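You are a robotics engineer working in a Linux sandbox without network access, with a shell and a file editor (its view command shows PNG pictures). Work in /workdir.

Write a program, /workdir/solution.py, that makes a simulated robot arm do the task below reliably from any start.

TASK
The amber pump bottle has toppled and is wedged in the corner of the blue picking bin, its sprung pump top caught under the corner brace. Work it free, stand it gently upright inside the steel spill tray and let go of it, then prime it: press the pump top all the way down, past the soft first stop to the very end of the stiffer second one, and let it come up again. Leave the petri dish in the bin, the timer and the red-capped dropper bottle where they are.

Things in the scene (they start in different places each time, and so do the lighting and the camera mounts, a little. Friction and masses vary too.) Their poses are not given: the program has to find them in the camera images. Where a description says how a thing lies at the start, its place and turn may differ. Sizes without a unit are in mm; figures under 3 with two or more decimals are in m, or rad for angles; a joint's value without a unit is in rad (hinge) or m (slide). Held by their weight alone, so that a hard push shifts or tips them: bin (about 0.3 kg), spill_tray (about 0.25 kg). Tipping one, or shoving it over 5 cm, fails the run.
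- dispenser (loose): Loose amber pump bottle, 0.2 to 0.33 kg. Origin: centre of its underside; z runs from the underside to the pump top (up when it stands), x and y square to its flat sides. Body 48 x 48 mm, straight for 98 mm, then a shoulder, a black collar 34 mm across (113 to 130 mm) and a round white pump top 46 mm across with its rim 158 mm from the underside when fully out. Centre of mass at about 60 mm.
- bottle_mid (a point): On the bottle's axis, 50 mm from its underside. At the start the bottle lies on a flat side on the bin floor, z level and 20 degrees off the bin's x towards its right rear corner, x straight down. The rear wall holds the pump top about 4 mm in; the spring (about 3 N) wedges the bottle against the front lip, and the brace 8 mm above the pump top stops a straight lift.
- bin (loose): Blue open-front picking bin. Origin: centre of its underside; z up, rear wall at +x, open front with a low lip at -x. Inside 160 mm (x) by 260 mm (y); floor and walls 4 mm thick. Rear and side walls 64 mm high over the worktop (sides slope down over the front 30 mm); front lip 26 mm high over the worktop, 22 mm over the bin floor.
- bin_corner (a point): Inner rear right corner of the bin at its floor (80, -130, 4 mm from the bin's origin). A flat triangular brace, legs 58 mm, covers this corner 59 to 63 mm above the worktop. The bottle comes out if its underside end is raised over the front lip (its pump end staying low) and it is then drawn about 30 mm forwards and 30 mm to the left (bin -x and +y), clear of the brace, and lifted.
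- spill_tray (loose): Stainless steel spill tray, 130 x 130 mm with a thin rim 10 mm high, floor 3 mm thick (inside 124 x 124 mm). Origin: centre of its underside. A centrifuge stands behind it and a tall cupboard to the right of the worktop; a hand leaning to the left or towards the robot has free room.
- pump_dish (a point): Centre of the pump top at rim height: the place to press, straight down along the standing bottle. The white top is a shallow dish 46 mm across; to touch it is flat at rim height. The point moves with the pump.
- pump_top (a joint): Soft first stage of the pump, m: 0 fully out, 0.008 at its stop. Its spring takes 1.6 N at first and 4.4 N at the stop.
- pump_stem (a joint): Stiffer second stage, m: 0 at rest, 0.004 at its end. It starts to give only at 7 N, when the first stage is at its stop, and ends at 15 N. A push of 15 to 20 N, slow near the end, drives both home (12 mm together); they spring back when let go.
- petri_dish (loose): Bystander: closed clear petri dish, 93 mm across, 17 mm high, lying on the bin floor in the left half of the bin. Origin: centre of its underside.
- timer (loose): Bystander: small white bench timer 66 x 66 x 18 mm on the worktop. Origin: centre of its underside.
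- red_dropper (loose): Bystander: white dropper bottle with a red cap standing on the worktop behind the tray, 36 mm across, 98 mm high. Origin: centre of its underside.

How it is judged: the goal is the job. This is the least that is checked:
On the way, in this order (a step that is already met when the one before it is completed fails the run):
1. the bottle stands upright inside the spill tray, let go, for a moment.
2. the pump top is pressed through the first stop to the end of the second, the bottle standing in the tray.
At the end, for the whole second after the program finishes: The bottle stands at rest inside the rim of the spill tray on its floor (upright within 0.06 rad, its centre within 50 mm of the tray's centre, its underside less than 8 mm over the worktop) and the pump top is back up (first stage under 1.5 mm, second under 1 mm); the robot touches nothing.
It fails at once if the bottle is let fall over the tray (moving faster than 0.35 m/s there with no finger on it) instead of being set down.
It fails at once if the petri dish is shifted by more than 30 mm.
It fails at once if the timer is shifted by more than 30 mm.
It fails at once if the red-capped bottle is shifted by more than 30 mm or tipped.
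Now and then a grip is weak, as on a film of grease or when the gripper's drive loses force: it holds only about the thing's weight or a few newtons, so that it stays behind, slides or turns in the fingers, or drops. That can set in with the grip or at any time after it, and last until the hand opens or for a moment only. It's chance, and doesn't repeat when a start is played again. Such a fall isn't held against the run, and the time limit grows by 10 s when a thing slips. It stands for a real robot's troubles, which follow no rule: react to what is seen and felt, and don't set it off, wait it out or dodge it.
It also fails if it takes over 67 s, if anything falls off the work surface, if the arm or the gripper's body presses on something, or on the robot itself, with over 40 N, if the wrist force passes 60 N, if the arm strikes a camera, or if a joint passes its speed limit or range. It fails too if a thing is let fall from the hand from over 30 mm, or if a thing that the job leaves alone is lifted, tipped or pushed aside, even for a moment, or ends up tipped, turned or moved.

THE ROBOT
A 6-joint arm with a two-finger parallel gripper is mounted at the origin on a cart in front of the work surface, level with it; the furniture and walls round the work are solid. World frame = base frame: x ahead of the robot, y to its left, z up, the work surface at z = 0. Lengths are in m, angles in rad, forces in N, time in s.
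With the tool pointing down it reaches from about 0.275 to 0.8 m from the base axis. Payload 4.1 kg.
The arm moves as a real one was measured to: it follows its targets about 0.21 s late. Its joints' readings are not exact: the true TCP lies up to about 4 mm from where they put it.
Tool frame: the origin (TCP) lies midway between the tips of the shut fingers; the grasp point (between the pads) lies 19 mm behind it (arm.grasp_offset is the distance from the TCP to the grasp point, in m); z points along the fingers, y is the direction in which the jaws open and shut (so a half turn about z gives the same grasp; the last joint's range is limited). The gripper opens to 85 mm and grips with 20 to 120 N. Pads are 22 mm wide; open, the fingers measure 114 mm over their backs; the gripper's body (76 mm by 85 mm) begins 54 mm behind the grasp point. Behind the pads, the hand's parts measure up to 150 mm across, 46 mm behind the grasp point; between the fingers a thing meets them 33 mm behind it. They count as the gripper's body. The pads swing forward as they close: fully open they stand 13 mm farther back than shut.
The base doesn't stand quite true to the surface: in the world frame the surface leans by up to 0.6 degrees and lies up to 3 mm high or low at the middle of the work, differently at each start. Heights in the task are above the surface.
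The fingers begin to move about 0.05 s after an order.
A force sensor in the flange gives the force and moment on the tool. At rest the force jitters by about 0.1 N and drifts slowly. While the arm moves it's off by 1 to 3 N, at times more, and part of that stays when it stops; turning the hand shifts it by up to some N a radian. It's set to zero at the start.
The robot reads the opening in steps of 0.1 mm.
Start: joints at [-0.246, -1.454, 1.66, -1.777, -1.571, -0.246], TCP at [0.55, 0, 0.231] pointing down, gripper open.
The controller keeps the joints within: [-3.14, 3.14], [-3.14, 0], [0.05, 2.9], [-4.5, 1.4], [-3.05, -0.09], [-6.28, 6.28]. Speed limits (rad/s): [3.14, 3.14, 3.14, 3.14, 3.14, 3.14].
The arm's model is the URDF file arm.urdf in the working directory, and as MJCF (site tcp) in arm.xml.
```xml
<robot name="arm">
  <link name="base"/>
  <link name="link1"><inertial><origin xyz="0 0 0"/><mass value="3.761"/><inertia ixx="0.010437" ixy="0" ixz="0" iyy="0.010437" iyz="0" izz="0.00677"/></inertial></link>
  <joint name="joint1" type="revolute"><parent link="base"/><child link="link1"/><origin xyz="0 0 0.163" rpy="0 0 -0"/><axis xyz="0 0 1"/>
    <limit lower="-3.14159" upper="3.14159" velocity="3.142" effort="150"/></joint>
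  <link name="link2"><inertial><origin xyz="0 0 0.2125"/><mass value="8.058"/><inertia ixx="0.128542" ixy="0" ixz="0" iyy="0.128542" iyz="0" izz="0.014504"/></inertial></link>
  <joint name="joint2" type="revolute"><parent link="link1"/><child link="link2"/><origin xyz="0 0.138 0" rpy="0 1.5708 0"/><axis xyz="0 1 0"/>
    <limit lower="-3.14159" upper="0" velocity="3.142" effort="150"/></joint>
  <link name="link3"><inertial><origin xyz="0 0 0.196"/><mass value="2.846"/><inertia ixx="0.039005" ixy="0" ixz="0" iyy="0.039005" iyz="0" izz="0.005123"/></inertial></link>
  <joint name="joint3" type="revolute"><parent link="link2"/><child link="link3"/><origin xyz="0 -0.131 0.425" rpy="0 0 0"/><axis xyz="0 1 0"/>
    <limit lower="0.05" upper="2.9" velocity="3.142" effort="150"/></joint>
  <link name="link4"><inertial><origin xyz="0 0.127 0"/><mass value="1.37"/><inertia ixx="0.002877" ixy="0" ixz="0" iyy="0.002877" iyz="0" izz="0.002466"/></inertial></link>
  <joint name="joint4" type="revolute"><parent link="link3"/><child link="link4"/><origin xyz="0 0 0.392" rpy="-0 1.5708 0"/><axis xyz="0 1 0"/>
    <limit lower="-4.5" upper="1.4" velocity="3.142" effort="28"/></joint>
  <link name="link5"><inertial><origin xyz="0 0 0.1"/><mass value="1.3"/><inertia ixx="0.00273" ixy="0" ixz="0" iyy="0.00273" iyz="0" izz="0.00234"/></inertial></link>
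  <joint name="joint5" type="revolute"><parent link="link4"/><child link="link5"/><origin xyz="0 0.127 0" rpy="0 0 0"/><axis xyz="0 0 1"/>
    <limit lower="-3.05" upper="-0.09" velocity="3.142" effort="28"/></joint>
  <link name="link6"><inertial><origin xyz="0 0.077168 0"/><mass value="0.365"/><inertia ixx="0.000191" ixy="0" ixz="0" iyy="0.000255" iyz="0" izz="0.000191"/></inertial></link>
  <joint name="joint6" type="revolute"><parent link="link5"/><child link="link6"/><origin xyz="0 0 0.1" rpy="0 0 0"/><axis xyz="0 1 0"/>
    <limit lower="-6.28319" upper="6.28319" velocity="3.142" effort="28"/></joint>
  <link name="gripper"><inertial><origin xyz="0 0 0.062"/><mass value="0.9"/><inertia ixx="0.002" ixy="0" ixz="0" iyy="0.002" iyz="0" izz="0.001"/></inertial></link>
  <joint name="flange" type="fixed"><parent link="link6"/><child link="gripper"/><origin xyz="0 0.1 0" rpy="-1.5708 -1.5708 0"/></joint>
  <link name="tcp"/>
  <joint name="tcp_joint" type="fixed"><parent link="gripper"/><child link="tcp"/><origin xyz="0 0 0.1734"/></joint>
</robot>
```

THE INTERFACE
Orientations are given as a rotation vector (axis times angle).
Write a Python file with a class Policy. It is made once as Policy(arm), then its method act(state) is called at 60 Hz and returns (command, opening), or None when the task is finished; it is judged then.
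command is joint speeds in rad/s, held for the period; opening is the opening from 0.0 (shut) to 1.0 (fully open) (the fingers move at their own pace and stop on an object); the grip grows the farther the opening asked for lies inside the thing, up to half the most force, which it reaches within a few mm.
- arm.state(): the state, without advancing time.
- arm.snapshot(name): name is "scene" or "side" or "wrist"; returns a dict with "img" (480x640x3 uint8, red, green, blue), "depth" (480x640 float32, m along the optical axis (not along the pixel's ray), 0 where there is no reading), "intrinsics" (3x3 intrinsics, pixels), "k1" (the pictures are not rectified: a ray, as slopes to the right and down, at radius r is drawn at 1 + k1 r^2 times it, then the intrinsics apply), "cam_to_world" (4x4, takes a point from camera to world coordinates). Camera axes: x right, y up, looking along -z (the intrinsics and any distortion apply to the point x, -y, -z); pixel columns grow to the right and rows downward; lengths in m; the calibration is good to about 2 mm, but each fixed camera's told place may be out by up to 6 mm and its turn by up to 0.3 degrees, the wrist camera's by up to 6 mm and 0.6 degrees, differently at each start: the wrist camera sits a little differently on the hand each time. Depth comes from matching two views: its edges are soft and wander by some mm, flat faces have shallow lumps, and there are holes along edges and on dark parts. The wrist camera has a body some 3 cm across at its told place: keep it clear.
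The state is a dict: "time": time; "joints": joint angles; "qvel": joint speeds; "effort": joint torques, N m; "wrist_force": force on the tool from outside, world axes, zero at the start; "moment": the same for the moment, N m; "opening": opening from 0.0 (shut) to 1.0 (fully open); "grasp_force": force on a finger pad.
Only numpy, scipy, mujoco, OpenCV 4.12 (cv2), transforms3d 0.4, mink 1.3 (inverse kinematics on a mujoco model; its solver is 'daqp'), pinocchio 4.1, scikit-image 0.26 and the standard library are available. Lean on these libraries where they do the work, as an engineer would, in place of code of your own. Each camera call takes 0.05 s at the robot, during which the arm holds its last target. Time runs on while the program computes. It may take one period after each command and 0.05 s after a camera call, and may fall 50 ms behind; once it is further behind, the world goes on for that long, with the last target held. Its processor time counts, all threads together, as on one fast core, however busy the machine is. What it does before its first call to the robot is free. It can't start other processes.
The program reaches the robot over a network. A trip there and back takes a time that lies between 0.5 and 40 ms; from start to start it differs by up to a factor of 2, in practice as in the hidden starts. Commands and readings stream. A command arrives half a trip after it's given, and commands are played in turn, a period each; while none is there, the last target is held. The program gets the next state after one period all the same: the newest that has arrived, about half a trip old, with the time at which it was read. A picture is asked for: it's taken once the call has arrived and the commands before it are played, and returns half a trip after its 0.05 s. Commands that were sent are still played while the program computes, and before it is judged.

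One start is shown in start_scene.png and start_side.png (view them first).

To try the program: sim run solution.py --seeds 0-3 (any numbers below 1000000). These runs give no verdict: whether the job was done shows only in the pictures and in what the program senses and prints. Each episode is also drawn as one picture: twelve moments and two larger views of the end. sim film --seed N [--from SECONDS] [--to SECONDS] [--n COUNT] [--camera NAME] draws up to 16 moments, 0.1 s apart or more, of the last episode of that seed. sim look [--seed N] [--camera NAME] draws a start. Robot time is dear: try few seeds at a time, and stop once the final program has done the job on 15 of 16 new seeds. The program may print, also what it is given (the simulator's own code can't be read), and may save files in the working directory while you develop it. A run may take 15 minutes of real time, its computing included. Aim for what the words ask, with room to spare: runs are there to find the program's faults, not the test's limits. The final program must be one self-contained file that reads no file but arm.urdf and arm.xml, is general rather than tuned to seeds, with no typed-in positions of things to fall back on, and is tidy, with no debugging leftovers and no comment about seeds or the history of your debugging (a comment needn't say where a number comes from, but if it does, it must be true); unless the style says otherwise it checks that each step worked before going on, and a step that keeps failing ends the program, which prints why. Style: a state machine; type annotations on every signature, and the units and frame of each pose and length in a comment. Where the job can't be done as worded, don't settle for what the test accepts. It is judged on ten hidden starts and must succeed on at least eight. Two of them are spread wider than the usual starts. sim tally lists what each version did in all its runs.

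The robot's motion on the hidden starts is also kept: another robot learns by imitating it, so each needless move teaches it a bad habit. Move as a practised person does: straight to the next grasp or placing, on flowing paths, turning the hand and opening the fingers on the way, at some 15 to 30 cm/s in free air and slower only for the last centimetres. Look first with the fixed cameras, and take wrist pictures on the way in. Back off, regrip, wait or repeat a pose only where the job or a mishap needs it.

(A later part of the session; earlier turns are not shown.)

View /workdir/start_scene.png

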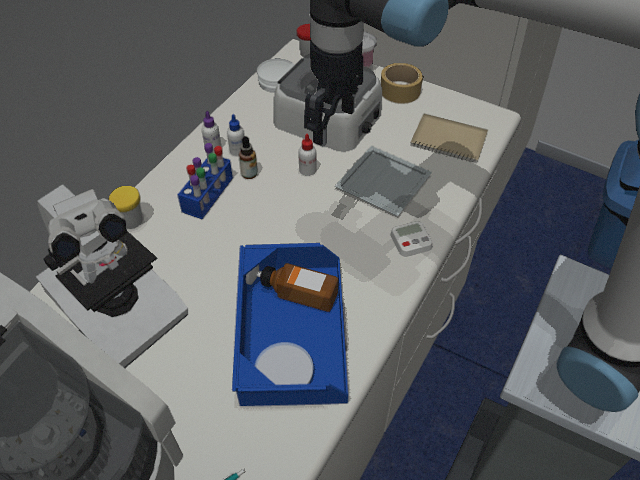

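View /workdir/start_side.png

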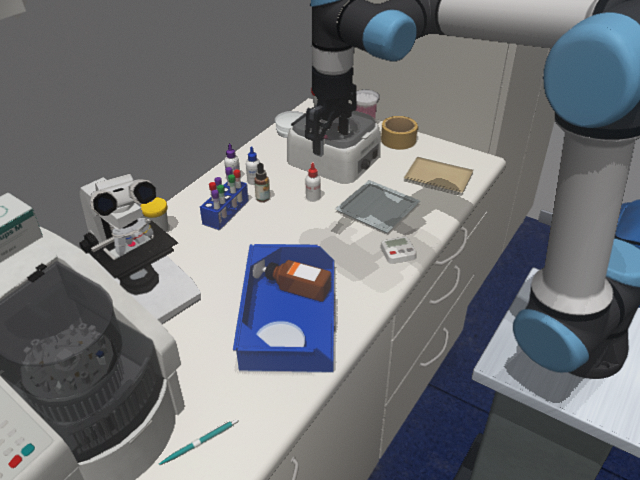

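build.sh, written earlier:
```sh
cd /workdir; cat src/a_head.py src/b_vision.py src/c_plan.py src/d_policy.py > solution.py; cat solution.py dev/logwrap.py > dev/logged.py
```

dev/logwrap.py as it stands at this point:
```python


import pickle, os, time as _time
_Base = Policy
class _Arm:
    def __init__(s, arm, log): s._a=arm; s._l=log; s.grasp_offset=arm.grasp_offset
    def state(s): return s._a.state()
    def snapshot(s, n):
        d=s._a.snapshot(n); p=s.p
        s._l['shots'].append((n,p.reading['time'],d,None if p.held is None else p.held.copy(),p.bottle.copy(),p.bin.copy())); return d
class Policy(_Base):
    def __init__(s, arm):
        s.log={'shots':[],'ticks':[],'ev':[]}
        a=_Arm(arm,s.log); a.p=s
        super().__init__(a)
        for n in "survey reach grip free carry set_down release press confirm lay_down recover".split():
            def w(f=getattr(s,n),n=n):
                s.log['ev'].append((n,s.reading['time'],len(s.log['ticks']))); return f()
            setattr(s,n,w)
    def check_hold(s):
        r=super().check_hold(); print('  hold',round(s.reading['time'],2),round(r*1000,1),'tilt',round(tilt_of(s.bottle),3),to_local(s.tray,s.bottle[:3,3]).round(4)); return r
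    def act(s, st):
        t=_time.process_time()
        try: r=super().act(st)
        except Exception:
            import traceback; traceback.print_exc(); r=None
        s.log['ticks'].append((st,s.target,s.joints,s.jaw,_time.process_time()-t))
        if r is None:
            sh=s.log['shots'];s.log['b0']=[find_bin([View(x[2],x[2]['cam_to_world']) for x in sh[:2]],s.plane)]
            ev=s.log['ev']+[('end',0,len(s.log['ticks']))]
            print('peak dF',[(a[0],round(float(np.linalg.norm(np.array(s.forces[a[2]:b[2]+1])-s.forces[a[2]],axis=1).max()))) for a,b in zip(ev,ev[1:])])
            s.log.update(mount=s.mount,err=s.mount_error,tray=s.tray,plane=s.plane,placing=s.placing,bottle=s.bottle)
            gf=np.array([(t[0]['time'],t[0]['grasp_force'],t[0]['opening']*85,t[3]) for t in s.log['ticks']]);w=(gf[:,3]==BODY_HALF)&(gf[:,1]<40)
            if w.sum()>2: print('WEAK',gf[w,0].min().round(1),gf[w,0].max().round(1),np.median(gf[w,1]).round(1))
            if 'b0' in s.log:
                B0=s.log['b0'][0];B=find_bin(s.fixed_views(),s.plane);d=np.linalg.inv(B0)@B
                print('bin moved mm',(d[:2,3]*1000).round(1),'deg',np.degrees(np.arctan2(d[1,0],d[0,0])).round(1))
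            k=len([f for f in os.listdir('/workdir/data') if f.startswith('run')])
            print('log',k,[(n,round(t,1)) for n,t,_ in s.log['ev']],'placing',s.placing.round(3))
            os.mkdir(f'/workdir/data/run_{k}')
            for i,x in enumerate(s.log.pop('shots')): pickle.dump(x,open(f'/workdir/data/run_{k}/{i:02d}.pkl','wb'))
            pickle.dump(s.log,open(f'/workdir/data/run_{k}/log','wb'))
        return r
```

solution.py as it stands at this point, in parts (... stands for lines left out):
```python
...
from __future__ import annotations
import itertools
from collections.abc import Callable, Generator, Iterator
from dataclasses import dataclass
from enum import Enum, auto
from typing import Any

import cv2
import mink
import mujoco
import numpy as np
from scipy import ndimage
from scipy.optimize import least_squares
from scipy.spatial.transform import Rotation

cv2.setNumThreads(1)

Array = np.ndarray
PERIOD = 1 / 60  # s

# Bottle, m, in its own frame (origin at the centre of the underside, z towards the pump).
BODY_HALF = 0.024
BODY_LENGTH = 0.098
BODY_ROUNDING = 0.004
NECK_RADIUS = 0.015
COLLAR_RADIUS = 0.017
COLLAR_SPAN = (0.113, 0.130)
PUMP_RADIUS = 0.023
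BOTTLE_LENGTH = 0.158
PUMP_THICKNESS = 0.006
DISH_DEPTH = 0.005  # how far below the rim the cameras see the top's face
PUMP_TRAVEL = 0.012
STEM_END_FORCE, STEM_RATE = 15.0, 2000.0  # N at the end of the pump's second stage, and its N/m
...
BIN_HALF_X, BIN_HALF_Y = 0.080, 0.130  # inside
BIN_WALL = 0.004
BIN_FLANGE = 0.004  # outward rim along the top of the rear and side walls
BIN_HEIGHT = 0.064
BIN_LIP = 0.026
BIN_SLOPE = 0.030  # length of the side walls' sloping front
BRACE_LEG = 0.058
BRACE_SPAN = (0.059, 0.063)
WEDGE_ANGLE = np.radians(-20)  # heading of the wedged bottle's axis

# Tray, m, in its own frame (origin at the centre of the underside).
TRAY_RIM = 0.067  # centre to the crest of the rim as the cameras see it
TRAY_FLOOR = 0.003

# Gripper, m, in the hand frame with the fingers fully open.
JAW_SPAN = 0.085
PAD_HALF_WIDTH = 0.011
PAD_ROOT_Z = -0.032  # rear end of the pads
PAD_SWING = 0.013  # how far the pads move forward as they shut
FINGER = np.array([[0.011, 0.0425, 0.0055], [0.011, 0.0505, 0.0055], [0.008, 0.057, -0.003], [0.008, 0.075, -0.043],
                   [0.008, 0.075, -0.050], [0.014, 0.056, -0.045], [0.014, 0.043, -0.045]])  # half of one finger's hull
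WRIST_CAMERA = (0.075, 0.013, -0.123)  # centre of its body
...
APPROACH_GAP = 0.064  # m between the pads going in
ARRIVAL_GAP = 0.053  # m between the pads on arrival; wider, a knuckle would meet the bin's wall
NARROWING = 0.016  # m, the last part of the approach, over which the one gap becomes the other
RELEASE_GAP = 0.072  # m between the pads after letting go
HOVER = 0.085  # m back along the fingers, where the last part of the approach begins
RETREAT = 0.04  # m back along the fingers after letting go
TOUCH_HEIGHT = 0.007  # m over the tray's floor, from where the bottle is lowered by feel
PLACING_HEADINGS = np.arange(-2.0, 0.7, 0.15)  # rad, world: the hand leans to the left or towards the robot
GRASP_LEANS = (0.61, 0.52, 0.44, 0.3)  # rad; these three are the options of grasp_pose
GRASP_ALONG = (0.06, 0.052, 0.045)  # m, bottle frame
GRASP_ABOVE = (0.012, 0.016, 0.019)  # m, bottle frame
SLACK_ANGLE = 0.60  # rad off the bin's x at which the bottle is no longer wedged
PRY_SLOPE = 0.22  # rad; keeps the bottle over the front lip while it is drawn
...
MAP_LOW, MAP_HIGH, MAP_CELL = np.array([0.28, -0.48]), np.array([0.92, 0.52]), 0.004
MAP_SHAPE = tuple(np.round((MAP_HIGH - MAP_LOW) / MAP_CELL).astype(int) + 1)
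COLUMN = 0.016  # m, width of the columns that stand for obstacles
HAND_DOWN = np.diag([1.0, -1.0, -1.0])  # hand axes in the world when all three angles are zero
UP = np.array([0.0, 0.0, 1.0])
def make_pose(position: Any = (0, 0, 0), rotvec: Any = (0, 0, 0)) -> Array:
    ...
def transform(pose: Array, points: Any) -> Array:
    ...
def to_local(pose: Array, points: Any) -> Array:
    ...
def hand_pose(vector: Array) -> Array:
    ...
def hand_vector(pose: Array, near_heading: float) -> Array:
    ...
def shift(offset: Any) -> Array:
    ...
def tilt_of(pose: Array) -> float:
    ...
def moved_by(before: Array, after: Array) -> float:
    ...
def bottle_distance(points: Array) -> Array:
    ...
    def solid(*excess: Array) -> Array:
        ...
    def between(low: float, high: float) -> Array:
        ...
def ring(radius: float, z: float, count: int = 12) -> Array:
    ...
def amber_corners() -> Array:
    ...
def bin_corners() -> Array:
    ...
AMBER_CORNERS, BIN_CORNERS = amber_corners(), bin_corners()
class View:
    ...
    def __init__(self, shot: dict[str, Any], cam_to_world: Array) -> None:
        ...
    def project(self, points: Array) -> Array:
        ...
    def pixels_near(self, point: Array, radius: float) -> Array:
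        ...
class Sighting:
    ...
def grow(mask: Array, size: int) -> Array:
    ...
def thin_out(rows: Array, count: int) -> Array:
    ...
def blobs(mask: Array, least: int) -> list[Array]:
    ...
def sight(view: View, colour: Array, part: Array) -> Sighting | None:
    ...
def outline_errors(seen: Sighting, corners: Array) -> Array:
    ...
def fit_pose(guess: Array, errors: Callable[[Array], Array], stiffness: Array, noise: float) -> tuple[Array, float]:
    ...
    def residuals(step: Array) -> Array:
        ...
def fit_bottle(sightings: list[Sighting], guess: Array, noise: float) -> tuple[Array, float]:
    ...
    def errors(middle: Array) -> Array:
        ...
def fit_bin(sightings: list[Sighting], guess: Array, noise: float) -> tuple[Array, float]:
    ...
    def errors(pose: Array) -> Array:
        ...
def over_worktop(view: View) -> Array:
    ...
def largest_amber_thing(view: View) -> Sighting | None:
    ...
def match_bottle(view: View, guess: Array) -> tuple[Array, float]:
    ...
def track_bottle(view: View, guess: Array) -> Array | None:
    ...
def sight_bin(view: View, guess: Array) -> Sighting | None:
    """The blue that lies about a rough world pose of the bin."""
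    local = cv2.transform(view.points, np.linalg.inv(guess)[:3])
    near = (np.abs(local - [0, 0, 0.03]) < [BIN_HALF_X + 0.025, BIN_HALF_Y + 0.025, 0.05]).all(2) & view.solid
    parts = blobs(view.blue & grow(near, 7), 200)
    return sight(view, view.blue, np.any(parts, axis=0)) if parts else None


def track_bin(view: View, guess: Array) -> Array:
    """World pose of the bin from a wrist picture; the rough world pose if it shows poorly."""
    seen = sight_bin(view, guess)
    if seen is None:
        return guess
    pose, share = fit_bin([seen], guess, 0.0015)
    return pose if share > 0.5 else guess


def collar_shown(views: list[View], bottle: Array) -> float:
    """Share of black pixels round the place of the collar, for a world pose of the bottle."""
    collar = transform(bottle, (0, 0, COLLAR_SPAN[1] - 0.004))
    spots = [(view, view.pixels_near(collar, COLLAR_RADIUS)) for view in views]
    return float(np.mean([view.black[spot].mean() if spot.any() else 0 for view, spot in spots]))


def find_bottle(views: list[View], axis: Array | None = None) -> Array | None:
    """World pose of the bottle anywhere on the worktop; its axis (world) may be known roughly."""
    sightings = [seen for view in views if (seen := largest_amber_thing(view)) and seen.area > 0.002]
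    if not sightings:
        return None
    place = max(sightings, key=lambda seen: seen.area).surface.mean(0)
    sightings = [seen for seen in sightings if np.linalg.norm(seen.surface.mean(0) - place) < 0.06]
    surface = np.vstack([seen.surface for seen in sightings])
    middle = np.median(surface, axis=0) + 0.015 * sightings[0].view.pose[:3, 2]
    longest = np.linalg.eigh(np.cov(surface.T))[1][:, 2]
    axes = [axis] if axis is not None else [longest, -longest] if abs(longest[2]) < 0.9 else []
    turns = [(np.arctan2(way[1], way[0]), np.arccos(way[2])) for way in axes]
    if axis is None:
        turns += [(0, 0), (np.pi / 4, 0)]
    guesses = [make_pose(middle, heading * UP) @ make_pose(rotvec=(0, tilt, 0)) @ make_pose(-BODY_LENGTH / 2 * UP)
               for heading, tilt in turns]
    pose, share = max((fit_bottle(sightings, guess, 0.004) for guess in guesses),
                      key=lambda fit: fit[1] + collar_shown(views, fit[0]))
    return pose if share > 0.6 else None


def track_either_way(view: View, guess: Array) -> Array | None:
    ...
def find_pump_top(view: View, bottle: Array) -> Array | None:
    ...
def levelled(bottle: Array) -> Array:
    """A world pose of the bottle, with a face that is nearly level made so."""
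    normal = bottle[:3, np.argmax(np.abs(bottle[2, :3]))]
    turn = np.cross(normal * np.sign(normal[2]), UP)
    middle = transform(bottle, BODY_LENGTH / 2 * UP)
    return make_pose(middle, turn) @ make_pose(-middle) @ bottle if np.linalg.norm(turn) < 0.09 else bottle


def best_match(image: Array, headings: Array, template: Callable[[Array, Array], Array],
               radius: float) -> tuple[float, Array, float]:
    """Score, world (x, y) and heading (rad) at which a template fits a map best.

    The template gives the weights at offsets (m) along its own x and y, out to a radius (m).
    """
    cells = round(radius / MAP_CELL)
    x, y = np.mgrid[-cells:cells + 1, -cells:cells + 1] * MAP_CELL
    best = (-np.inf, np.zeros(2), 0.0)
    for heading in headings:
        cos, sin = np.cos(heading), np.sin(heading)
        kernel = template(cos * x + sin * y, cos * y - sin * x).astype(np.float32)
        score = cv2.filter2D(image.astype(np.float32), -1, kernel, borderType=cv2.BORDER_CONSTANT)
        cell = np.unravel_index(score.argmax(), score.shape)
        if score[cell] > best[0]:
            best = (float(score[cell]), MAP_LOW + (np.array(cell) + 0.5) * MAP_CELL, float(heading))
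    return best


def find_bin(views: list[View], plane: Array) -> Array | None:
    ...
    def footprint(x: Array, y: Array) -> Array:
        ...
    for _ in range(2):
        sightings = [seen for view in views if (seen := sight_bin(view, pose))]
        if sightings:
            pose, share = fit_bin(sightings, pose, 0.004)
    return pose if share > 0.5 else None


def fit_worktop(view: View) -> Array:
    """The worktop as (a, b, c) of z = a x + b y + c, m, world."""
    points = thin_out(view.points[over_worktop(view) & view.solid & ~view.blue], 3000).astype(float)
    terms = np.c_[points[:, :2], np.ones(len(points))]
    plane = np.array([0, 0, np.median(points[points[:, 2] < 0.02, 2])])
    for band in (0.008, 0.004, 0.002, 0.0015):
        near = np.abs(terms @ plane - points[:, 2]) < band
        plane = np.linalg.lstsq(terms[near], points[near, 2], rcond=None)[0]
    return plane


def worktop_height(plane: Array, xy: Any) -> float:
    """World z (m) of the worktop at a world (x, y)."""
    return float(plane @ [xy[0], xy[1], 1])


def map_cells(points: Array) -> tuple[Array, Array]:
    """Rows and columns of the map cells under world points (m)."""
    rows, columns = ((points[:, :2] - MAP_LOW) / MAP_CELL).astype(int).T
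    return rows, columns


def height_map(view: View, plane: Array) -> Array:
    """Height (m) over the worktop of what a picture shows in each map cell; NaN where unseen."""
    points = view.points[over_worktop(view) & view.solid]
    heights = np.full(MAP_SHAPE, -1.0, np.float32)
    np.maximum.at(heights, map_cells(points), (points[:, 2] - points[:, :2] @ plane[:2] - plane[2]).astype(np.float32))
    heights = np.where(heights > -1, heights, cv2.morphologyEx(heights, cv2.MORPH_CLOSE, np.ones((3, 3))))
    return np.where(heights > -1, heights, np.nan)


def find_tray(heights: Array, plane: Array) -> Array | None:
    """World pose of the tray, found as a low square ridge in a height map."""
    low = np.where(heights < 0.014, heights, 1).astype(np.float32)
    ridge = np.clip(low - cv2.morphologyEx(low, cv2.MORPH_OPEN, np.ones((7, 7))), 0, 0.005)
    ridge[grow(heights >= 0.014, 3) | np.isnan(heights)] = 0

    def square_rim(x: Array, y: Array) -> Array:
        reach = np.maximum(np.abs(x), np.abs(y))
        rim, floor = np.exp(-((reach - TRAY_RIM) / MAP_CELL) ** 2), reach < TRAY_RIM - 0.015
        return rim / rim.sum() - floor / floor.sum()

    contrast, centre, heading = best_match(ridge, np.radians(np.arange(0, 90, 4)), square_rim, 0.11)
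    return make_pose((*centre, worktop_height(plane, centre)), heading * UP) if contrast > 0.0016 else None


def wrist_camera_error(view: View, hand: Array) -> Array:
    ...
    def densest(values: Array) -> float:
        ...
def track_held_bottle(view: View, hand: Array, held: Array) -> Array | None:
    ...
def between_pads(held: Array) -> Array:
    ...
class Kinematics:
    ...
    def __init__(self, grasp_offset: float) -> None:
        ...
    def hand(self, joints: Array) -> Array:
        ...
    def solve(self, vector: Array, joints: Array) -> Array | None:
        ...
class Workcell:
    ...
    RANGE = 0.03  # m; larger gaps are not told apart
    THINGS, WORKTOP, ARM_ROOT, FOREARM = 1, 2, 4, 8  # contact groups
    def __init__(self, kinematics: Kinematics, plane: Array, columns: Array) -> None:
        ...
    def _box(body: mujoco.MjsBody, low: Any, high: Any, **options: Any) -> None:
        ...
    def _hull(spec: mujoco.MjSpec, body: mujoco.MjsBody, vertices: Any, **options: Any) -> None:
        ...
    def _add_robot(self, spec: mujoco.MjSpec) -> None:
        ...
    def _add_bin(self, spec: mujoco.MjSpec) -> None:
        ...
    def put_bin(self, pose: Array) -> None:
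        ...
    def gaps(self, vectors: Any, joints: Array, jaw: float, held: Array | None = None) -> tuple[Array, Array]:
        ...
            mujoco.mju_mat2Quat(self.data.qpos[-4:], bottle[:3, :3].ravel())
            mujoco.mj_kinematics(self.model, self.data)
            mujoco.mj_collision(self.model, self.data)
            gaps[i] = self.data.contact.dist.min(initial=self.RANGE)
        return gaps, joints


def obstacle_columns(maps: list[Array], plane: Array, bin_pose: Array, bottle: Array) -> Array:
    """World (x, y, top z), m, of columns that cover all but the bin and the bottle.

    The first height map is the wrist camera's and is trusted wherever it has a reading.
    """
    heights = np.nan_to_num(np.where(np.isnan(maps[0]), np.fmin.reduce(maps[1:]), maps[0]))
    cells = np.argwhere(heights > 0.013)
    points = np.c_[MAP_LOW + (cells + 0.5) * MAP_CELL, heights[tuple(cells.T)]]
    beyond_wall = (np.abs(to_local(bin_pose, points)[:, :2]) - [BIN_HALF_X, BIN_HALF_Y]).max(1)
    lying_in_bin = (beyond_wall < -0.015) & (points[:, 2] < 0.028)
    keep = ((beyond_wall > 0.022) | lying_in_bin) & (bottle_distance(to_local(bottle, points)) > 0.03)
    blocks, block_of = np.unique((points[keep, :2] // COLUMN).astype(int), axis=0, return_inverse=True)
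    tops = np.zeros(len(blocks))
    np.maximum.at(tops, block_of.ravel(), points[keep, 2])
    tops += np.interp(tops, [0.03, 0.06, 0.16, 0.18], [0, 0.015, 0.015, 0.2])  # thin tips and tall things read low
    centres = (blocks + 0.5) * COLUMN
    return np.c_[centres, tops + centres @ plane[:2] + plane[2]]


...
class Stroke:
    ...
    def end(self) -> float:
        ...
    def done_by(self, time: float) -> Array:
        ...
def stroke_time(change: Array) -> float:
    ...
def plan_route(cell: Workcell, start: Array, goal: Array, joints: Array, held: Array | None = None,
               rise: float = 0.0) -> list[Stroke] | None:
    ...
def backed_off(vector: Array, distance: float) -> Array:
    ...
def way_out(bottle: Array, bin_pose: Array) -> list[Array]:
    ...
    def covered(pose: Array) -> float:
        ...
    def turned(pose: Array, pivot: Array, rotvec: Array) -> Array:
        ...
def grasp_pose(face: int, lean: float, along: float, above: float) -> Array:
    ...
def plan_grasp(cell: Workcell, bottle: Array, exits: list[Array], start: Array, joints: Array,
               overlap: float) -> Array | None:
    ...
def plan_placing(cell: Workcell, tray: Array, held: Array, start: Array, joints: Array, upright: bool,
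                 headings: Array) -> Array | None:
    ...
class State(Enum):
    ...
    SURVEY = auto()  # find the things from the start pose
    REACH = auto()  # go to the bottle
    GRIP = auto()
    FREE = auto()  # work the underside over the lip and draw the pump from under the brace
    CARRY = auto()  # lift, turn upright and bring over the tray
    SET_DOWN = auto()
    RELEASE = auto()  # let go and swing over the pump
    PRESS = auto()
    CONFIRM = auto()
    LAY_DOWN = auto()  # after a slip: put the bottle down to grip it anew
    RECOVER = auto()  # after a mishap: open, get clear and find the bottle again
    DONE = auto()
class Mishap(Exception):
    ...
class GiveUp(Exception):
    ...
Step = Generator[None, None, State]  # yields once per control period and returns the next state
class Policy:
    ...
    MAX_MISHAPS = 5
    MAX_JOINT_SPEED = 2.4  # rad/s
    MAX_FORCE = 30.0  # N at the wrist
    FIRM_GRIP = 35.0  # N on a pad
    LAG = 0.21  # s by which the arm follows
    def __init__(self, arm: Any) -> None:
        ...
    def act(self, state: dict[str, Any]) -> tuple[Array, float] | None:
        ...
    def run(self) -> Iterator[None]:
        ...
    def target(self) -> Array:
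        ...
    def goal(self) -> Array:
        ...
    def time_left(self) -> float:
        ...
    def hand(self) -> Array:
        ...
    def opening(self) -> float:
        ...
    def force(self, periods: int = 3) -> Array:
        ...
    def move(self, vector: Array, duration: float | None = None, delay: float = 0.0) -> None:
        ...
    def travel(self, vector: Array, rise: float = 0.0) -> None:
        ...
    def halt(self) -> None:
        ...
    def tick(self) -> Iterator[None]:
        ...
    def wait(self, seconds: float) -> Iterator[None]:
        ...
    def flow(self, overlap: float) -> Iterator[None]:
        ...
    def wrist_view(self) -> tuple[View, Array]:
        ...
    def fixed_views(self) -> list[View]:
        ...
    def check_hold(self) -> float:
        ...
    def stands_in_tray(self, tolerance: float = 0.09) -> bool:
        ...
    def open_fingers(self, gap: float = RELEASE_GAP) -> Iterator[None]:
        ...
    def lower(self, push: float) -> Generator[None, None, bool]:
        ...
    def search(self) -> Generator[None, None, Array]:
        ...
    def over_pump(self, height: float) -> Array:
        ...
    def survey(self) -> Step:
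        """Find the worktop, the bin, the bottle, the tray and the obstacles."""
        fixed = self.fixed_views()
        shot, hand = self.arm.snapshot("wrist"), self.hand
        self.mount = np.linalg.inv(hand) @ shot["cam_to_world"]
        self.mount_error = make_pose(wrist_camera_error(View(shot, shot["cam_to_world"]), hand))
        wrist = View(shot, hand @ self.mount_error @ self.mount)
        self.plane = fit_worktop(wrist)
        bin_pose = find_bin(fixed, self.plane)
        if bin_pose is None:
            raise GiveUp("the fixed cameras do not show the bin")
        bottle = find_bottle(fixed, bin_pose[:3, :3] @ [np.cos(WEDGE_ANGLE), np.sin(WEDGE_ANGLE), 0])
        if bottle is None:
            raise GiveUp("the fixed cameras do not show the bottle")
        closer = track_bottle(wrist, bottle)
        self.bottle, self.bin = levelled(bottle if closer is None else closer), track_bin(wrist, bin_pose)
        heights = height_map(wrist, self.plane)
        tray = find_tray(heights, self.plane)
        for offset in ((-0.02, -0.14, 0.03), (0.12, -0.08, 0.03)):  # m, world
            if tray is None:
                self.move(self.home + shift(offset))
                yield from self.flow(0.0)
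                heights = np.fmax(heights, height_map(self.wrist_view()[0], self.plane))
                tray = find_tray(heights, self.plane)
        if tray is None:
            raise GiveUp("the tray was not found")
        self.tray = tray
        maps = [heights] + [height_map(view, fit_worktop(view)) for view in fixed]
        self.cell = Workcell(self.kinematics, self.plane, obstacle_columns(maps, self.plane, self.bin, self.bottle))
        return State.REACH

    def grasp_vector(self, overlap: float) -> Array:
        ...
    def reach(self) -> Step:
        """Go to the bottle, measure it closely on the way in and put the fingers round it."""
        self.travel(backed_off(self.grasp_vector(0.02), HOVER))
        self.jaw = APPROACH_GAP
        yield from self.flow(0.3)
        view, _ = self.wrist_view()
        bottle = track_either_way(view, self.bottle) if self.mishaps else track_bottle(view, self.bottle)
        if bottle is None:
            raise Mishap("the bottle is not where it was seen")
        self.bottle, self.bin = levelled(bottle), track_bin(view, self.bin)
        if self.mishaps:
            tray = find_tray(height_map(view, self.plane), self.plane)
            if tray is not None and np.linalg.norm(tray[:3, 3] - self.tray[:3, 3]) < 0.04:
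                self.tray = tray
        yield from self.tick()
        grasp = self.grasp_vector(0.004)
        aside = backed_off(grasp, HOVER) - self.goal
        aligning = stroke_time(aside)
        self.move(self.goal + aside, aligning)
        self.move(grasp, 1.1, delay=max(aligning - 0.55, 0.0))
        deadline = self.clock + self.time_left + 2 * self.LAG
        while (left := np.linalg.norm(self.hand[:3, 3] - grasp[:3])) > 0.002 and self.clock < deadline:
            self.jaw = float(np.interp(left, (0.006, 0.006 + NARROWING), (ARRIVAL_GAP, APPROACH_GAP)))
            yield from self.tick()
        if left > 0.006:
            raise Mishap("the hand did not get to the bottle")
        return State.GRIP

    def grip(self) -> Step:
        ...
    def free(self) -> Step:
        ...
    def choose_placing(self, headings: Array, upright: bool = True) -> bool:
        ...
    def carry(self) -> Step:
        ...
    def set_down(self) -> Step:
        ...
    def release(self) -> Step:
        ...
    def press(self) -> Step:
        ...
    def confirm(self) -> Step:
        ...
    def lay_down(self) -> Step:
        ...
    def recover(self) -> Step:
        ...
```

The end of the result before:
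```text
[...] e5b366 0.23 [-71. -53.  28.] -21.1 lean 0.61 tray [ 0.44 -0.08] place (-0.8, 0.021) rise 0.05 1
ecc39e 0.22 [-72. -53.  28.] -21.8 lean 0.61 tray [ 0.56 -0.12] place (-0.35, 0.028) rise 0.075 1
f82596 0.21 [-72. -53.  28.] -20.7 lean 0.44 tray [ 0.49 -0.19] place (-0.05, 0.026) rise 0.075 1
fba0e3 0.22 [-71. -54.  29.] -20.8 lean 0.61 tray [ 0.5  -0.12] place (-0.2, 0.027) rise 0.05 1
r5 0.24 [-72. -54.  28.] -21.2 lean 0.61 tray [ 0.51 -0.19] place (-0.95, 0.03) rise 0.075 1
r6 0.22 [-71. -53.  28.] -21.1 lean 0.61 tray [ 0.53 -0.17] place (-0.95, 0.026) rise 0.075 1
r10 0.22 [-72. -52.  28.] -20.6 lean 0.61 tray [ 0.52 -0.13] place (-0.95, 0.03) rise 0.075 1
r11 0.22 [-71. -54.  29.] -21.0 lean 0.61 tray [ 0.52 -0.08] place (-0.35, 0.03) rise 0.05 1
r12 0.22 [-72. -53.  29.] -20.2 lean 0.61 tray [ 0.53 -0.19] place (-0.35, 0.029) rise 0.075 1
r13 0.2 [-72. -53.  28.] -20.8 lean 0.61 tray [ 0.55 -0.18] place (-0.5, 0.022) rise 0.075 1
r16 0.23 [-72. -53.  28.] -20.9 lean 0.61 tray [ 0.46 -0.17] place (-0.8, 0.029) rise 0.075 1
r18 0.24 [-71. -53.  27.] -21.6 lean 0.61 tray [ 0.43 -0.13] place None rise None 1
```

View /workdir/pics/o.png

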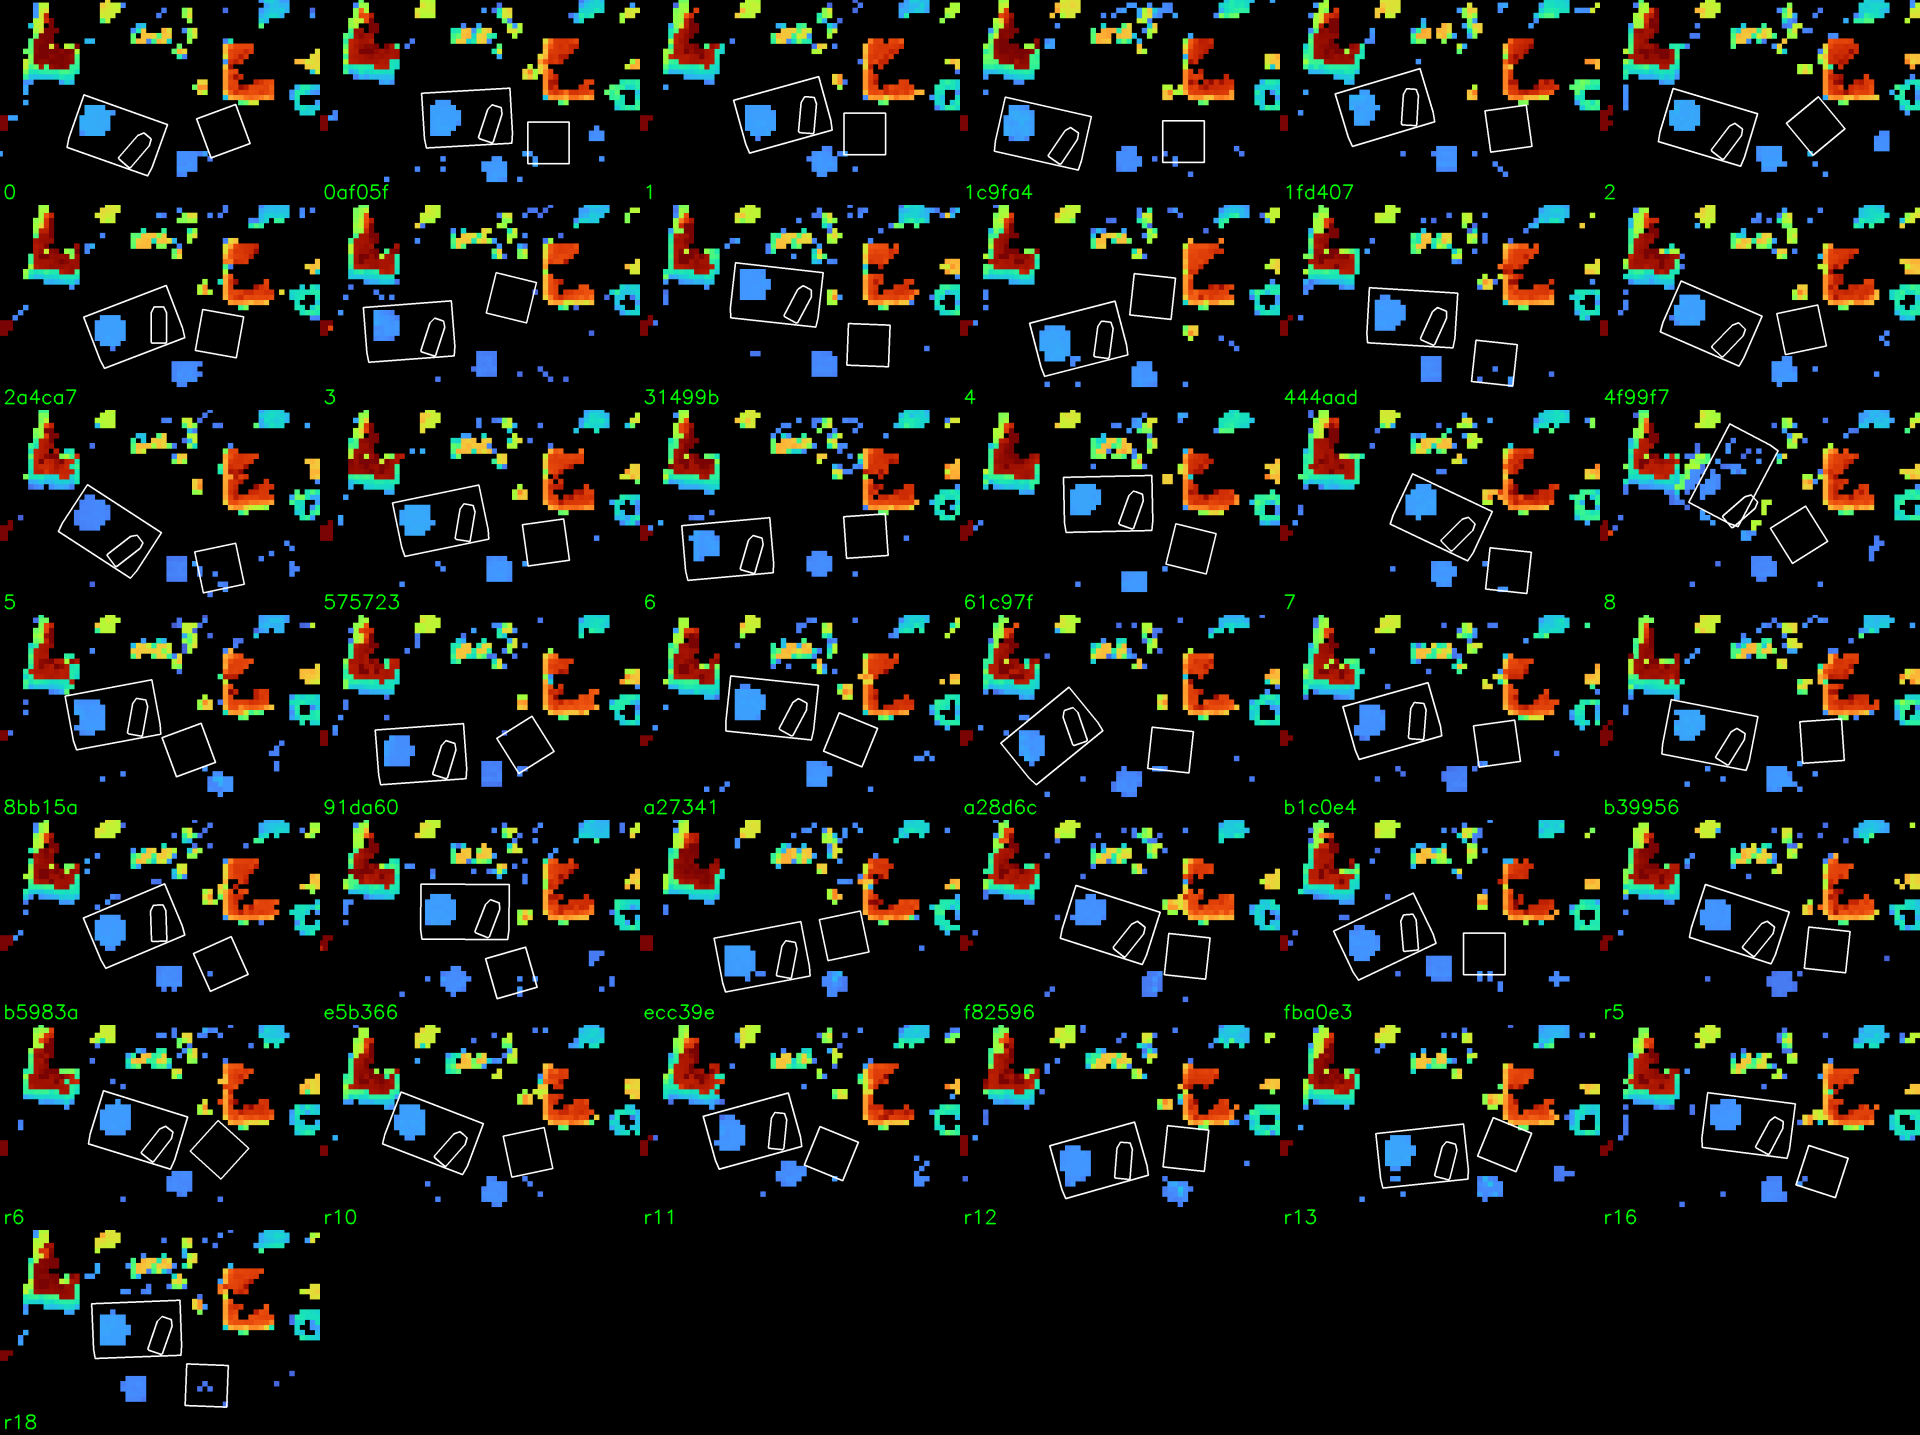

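```bash
cd /workdir; python - <<'E'
exec(open('dev/ed.py').read())
cut(B,"def track_bin","def collar_shown",'''def track_bin(views: list[View], guess: Array, noise: float) -> Array:
    """World pose of the bin from pictures and a rough world pose, which stands if they show it poorly."""
    sightings = [seen for view in views if (seen := sight_bin(view, guess))]
    if not sightings:
        return guess
    pose, share = fit_bin(sightings, guess, noise)
    moved = np.linalg.norm(transform(pose, BIN_CORNERS) - transform(guess, BIN_CORNERS), axis=1).max()
    return pose if share > 0.5 and moved < 0.05 else guess


def bin_around(bottle: Array, plane: Array) -> Array:
    """Rough world pose of the bin from the world pose of the bottle that is wedged in it."""
    heading = np.arctan2(bottle[1, 2], bottle[0, 2]) - WEDGE_ANGLE
    pose = make_pose(bottle[:3, 3], heading * UP) @ make_pose(-WEDGED_UNDERSIDE)
    pose[2, 3] = worktop_height(plane, pose[:2, 3])
    return pose


''')
cut(B,"def best_match","def fit_worktop",'')
cut(B,"\n    def square_rim","    return make_pose((*centre",'''    x, y = np.mgrid[-28:29, -28:29] * MAP_CELL  # m, world offsets from the tray's centre
    best = (0.0, np.zeros(2), 0.0)
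    for heading in np.radians(np.arange(0, 90, 4)):
        cos, sin = np.cos(heading), np.sin(heading)
        reach = np.maximum(np.abs(cos * x + sin * y), np.abs(cos * y - sin * x))
        rim, floor = np.exp(-((reach - TRAY_RIM) / MAP_CELL) ** 2), reach < TRAY_RIM - 0.015
        kernel = (rim / rim.sum() - floor / floor.sum()).astype(np.float32)
        score = cv2.filter2D(ridge, -1, kernel, borderType=cv2.BORDER_CONSTANT)
        cell = np.unravel_index(score.argmax(), score.shape)
        if score[cell] > best[0]:
            best = (score[cell], MAP_LOW + (np.array(cell) + 0.5) * MAP_CELL, heading)
    contrast, centre, heading = best
''')
cut(B,"def map_cells","def height_map",'')
sub(B,"    np.maximum.at(heights, map_cells(points), (points","    cells = ((points[:, :2] - MAP_LOW) / MAP_CELL).astype(int)\n    np.maximum.at(heights, tuple(cells.T), (points")
sub(B,'''axis: Array | None = None) -> Array | None:
    """World pose of the bottle anywhere on the worktop; its axis (world) may be known roughly."""''','''wedged: bool = False) -> Array | None:
    """World pose of the bottle anywhere on the worktop; wedged, it lies with its pump away from the robot."""''')
cut(B,"    axes = [axis] if","    guesses =",'''    heading, tilt = np.arctan2(longest[1], longest[0]), np.arccos(longest[2])
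    turns = [(heading, tilt), (heading + np.pi, np.pi - tilt), (0, 0), (np.pi / 4, 0)]
    if wedged:
        turns = [(heading if longest[0] > 0 else heading + np.pi, np.pi / 2)]
    elif abs(longest[2]) > 0.9:
        turns = turns[2:]
''')
sub(A,"# heading of the wedged bottle's axis\n","# heading of the wedged bottle's axis\nWEDGED_UNDERSIDE = np.array([-0.072, -0.053, 0.028])  # roughly where that puts the bottle's origin\n")
cut(D,"        bin_pose = find_bin(fixed","        heights = height_map",'''        bottle = find_bottle(fixed, wedged=True)
        if bottle is None:
            bottle = find_bottle([wrist], wedged=True)
        if bottle is None:
            raise GiveUp("the cameras do not show the bottle")
        closer = track_bottle(wrist, bottle)
        self.bottle = levelled(bottle if closer is None else closer)
        self.bin = track_bin([wrist], track_bin(fixed, bin_around(self.bottle, self.plane), 0.004), 0.0015)
''')
sub(D,"track_bin(view, self.bin)","track_bin([view], self.bin, 0.0015)")
sub(D,"        self.cell = Workcell(self.kinematics, self.plane, obstacle_columns(maps, self.plane, self.bin, self.bottle))","        columns = obstacle_columns(maps, self.plane, self.bin, self.bottle, self.tray)\n        self.cell = Workcell(self.kinematics, self.plane, columns)")
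sub(C,"bin_pose: Array, bottle: Array) -> Array:\n    \"\"\"World (x, y, top z), m, of columns that cover all but the bin and the bottle.","bin_pose: Array, bottle: Array, tray: Array) -> Array:\n    \"\"\"World (x, y, top z), m, of columns that cover all but the bin, the bottle and the tray (world poses).")
sub(C,"    cells = np.argwhere(heights > 0.013)\n","    cells = np.argwhere(remove_small_objects(heights > 0.013, max_size=5, connectivity=2))  # specks are depth noise\n")
sub(C,"> 0.03)\n    blocks","> 0.03)\n    keep &= np.abs(to_local(tray, points)[:, :2]).max(1) > TRAY_RIM\n    blocks")
sub(A,"import Rotation\n","import Rotation\nfrom skimage.morphology import remove_small_objects\n")
sub(B,"        rim, floor = np","        rim, floor = np")
s=open('dev/logwrap.py').read()
s=s.replace("find_bin([View(x[2],x[2]['cam_to_world']) for x in sh[:2]],s.plane)","track_bin([View(x[2],x[2]['cam_to_world']) for x in sh[:2]],sh[3][5],.004)").replace("find_bin(s.fixed_views(),s.plane)","track_bin(s.fixed_views(),B0,.004)")
open('dev/logwrap.py','w').write(s)
E
sh build.sh; awk 'length>120{print FILENAME": "FNR}' solution.py;  OMP_NUM_THREADS=1 python dev/sv.py
```

View /workdir/pics/o.png

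```text
0 0.17 [-72. -51.  28.] -21.2 lean 0.61 tray [ 0.51 -0.18] place (-0.95, 0.03) rise 0.075 1
0af05f 0.15 [-72. -52.  29.] -21.0 lean 0.61 tray [ 0.47 -0.19] place (-0.5, 0.03) rise 0.075 1
1 0.15 [-71. -53.  28.] -21.0 lean 0.61 tray [ 0.5  -0.18] place (-0.35, 0.03) rise 0.05 1
1c9fa4 0.14 [-71. -54.  27.] -21.5 lean 0.61 tray [ 0.48 -0.18] place (-0.8, 0.03) rise 0.075 1
1fd407 0.16 [-72. -55.  28.] -20.0 lean 0.61 tray [ 0.52 -0.19] place (-0.35, 0.03) rise 0.075 1
2 0.17 [-72. -54.  29.] -20.4 lean 0.61 tray [ 0.53 -0.15] place (-0.95, 0.03) rise 0.075 1
2a4ca7 0.17 [-71. -53.  28.] -20.8 lean 0.61 tray [ 0.52 -0.17] place (-0.2, 0.03) rise 0.075 1
3 0.16 [-72. -52.  28.] -22.4 lean 0.61 tray [ 0.63 -0.08] place (-0.5, 0.03) rise 0.075 1
31499b 0.16 [-70. -53.  29.] -21.3 lean 0.61 tray [ 0.48 -0.19] place (-0.65, 0.03) rise 0.075 1
4 0.16 [-72. -52.  28.] -22.0 lean 0.61 tray [ 0.63 -0.08] place (-0.35, 0.019) rise 0.075 1
444aad 0.16 [-72. -52.  28.] -21.0 lean 0.61 tray [ 0.43 -0.15] place (-0.8, 0.02) rise 0.075 1
4f99f7 0.15 [-71. -54.  29.] -20.4 lean 0.61 tray [ 0.53 -0.11] place (-0.95, 0.03) rise 0.075 1
5 0.16 [-71. -54.  29.] -19.9 lean 0.61 tray [ 0.43 -0.17] place (-1.25, 0.03) rise 0.075 1
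575723 0.15 [-71. -53.  28.] -21.0 lean 0.61 tray [ 0.51 -0.19] place (-0.35, 0.03) rise 0.075 1
6 0.14 [-74. -54.  28.] -21.2 lean 0.61 tray [ 0.53 -0.19] place (-0.5, 0.03) rise 0.075 1
61c97f 0.17 [-71. -53.  29.] -21.0 lean 0.61 tray [ 0.49 -0.2 ] place (-0.65, 0.03) rise 0.05 1
7 0.16 [-71. -53.  29.] -20.1 lean 0.61 tray [ 0.42 -0.19] place (-1.1, 0.03) rise 0.075 1
8 0.15 [-71. -51.  29.] -21.9 lean 0.61 tray [ 0.53 -0.1 ] place (-1.1, 0.03) rise 0.075 1
8bb15a 0.16 [-71. -54.  28.] -20.5 lean 0.61 tray [ 0.5  -0.07] place (-0.35, 0.027) rise 0.05 1
91da60 0.15 [-72. -52.  29.] -21.3 lean 0.61 tray [ 0.51 -0.12] place (-0.5, 0.03) rise 0.075 1
a27341 0.16 [-71. -52.  28.] -21.7 lean 0.61 tray [ 0.53 -0.14] place (-0.65, 0.03) rise 0.075 1
a28d6c 0.16 [-70. -55.  28.] -20.0 lean 0.61 tray [ 0.5  -0.14] place (0.1, 0.03) rise 0.05 1
b1c0e4 0.16 [-72. -54.  28.] -20.7 lean 0.61 tray [ 0.52 -0.16] place (-0.35, 0.03) rise 0.075 1
b39956 0.15 [-71. -54.  28.] -21.2 lean 0.61 tray [ 0.53 -0.17] place (-0.8, 0.03) rise 0.075 1
b5983a 0.16 [-71. -53.  28.] -21.1 lean 0.61 tray [ 0.47 -0.17] place (0.1, 0.03) rise 0.05 1
e5b366 0.16 [-71. -53.  28.] -21.1 lean 0.61 tray [ 0.44 -0.08] place (-0.65, 0.022) rise 0.05 1
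ecc39e 0.15 [-72. -53.  28.] -21.8 lean 0.61 tray [ 0.56 -0.12] place (-0.35, 0.028) rise 0.075 1
f82596 0.15 [-72. -53.  28.] -20.7 lean 0.44 tray [ 0.49 -0.19] place (-0.05, 0.026) rise 0.075 1
fba0e3 0.15 [-71. -54.  29.] -20.8 lean 0.61 tray [ 0.5  -0.12] place (-0.2, 0.027) rise 0.05 1
r5 0.16 [-72. -54.  28.] -21.2 lean 0.61 tray [ 0.51 -0.19] place (-0.95, 0.03) rise 0.075 1
r6 0.15 [-71. -53.  28.] -21.1 lean 0.61 tray [ 0.53 -0.17] place (-0.95, 0.026) rise 0.075 1
r10 0.17 [-72. -52.  28.] -20.6 lean 0.61 tray [ 0.52 -0.13] place (-0.95, 0.03) rise 0.075 1
r11 0.16 [-71. -54.  28.] -21.0 lean 0.61 tray [ 0.52 -0.08] place (-0.35, 0.03) rise 0.05 1
r12 0.15 [-72. -53.  29.] -20.2 lean 0.61 tray [ 0.53 -0.19] place (-0.35, 0.029) rise 0.075 1
r13 0.15 [-72. -53.  28.] -20.8 lean 0.61 tray [ 0.55 -0.18] place (-0.5, 0.022) rise 0.075 1
r16 0.16 [-72. -53.  28.] -20.9 lean 0.61 tray [ 0.46 -0.17] place (-0.8, 0.03) rise 0.075 1
r18 0.16 [-71. -53.  27.] -21.6 lean 0.61 tray [ 0.43 -0.13] place (-0.8, 0.03) rise 0.05 1
```

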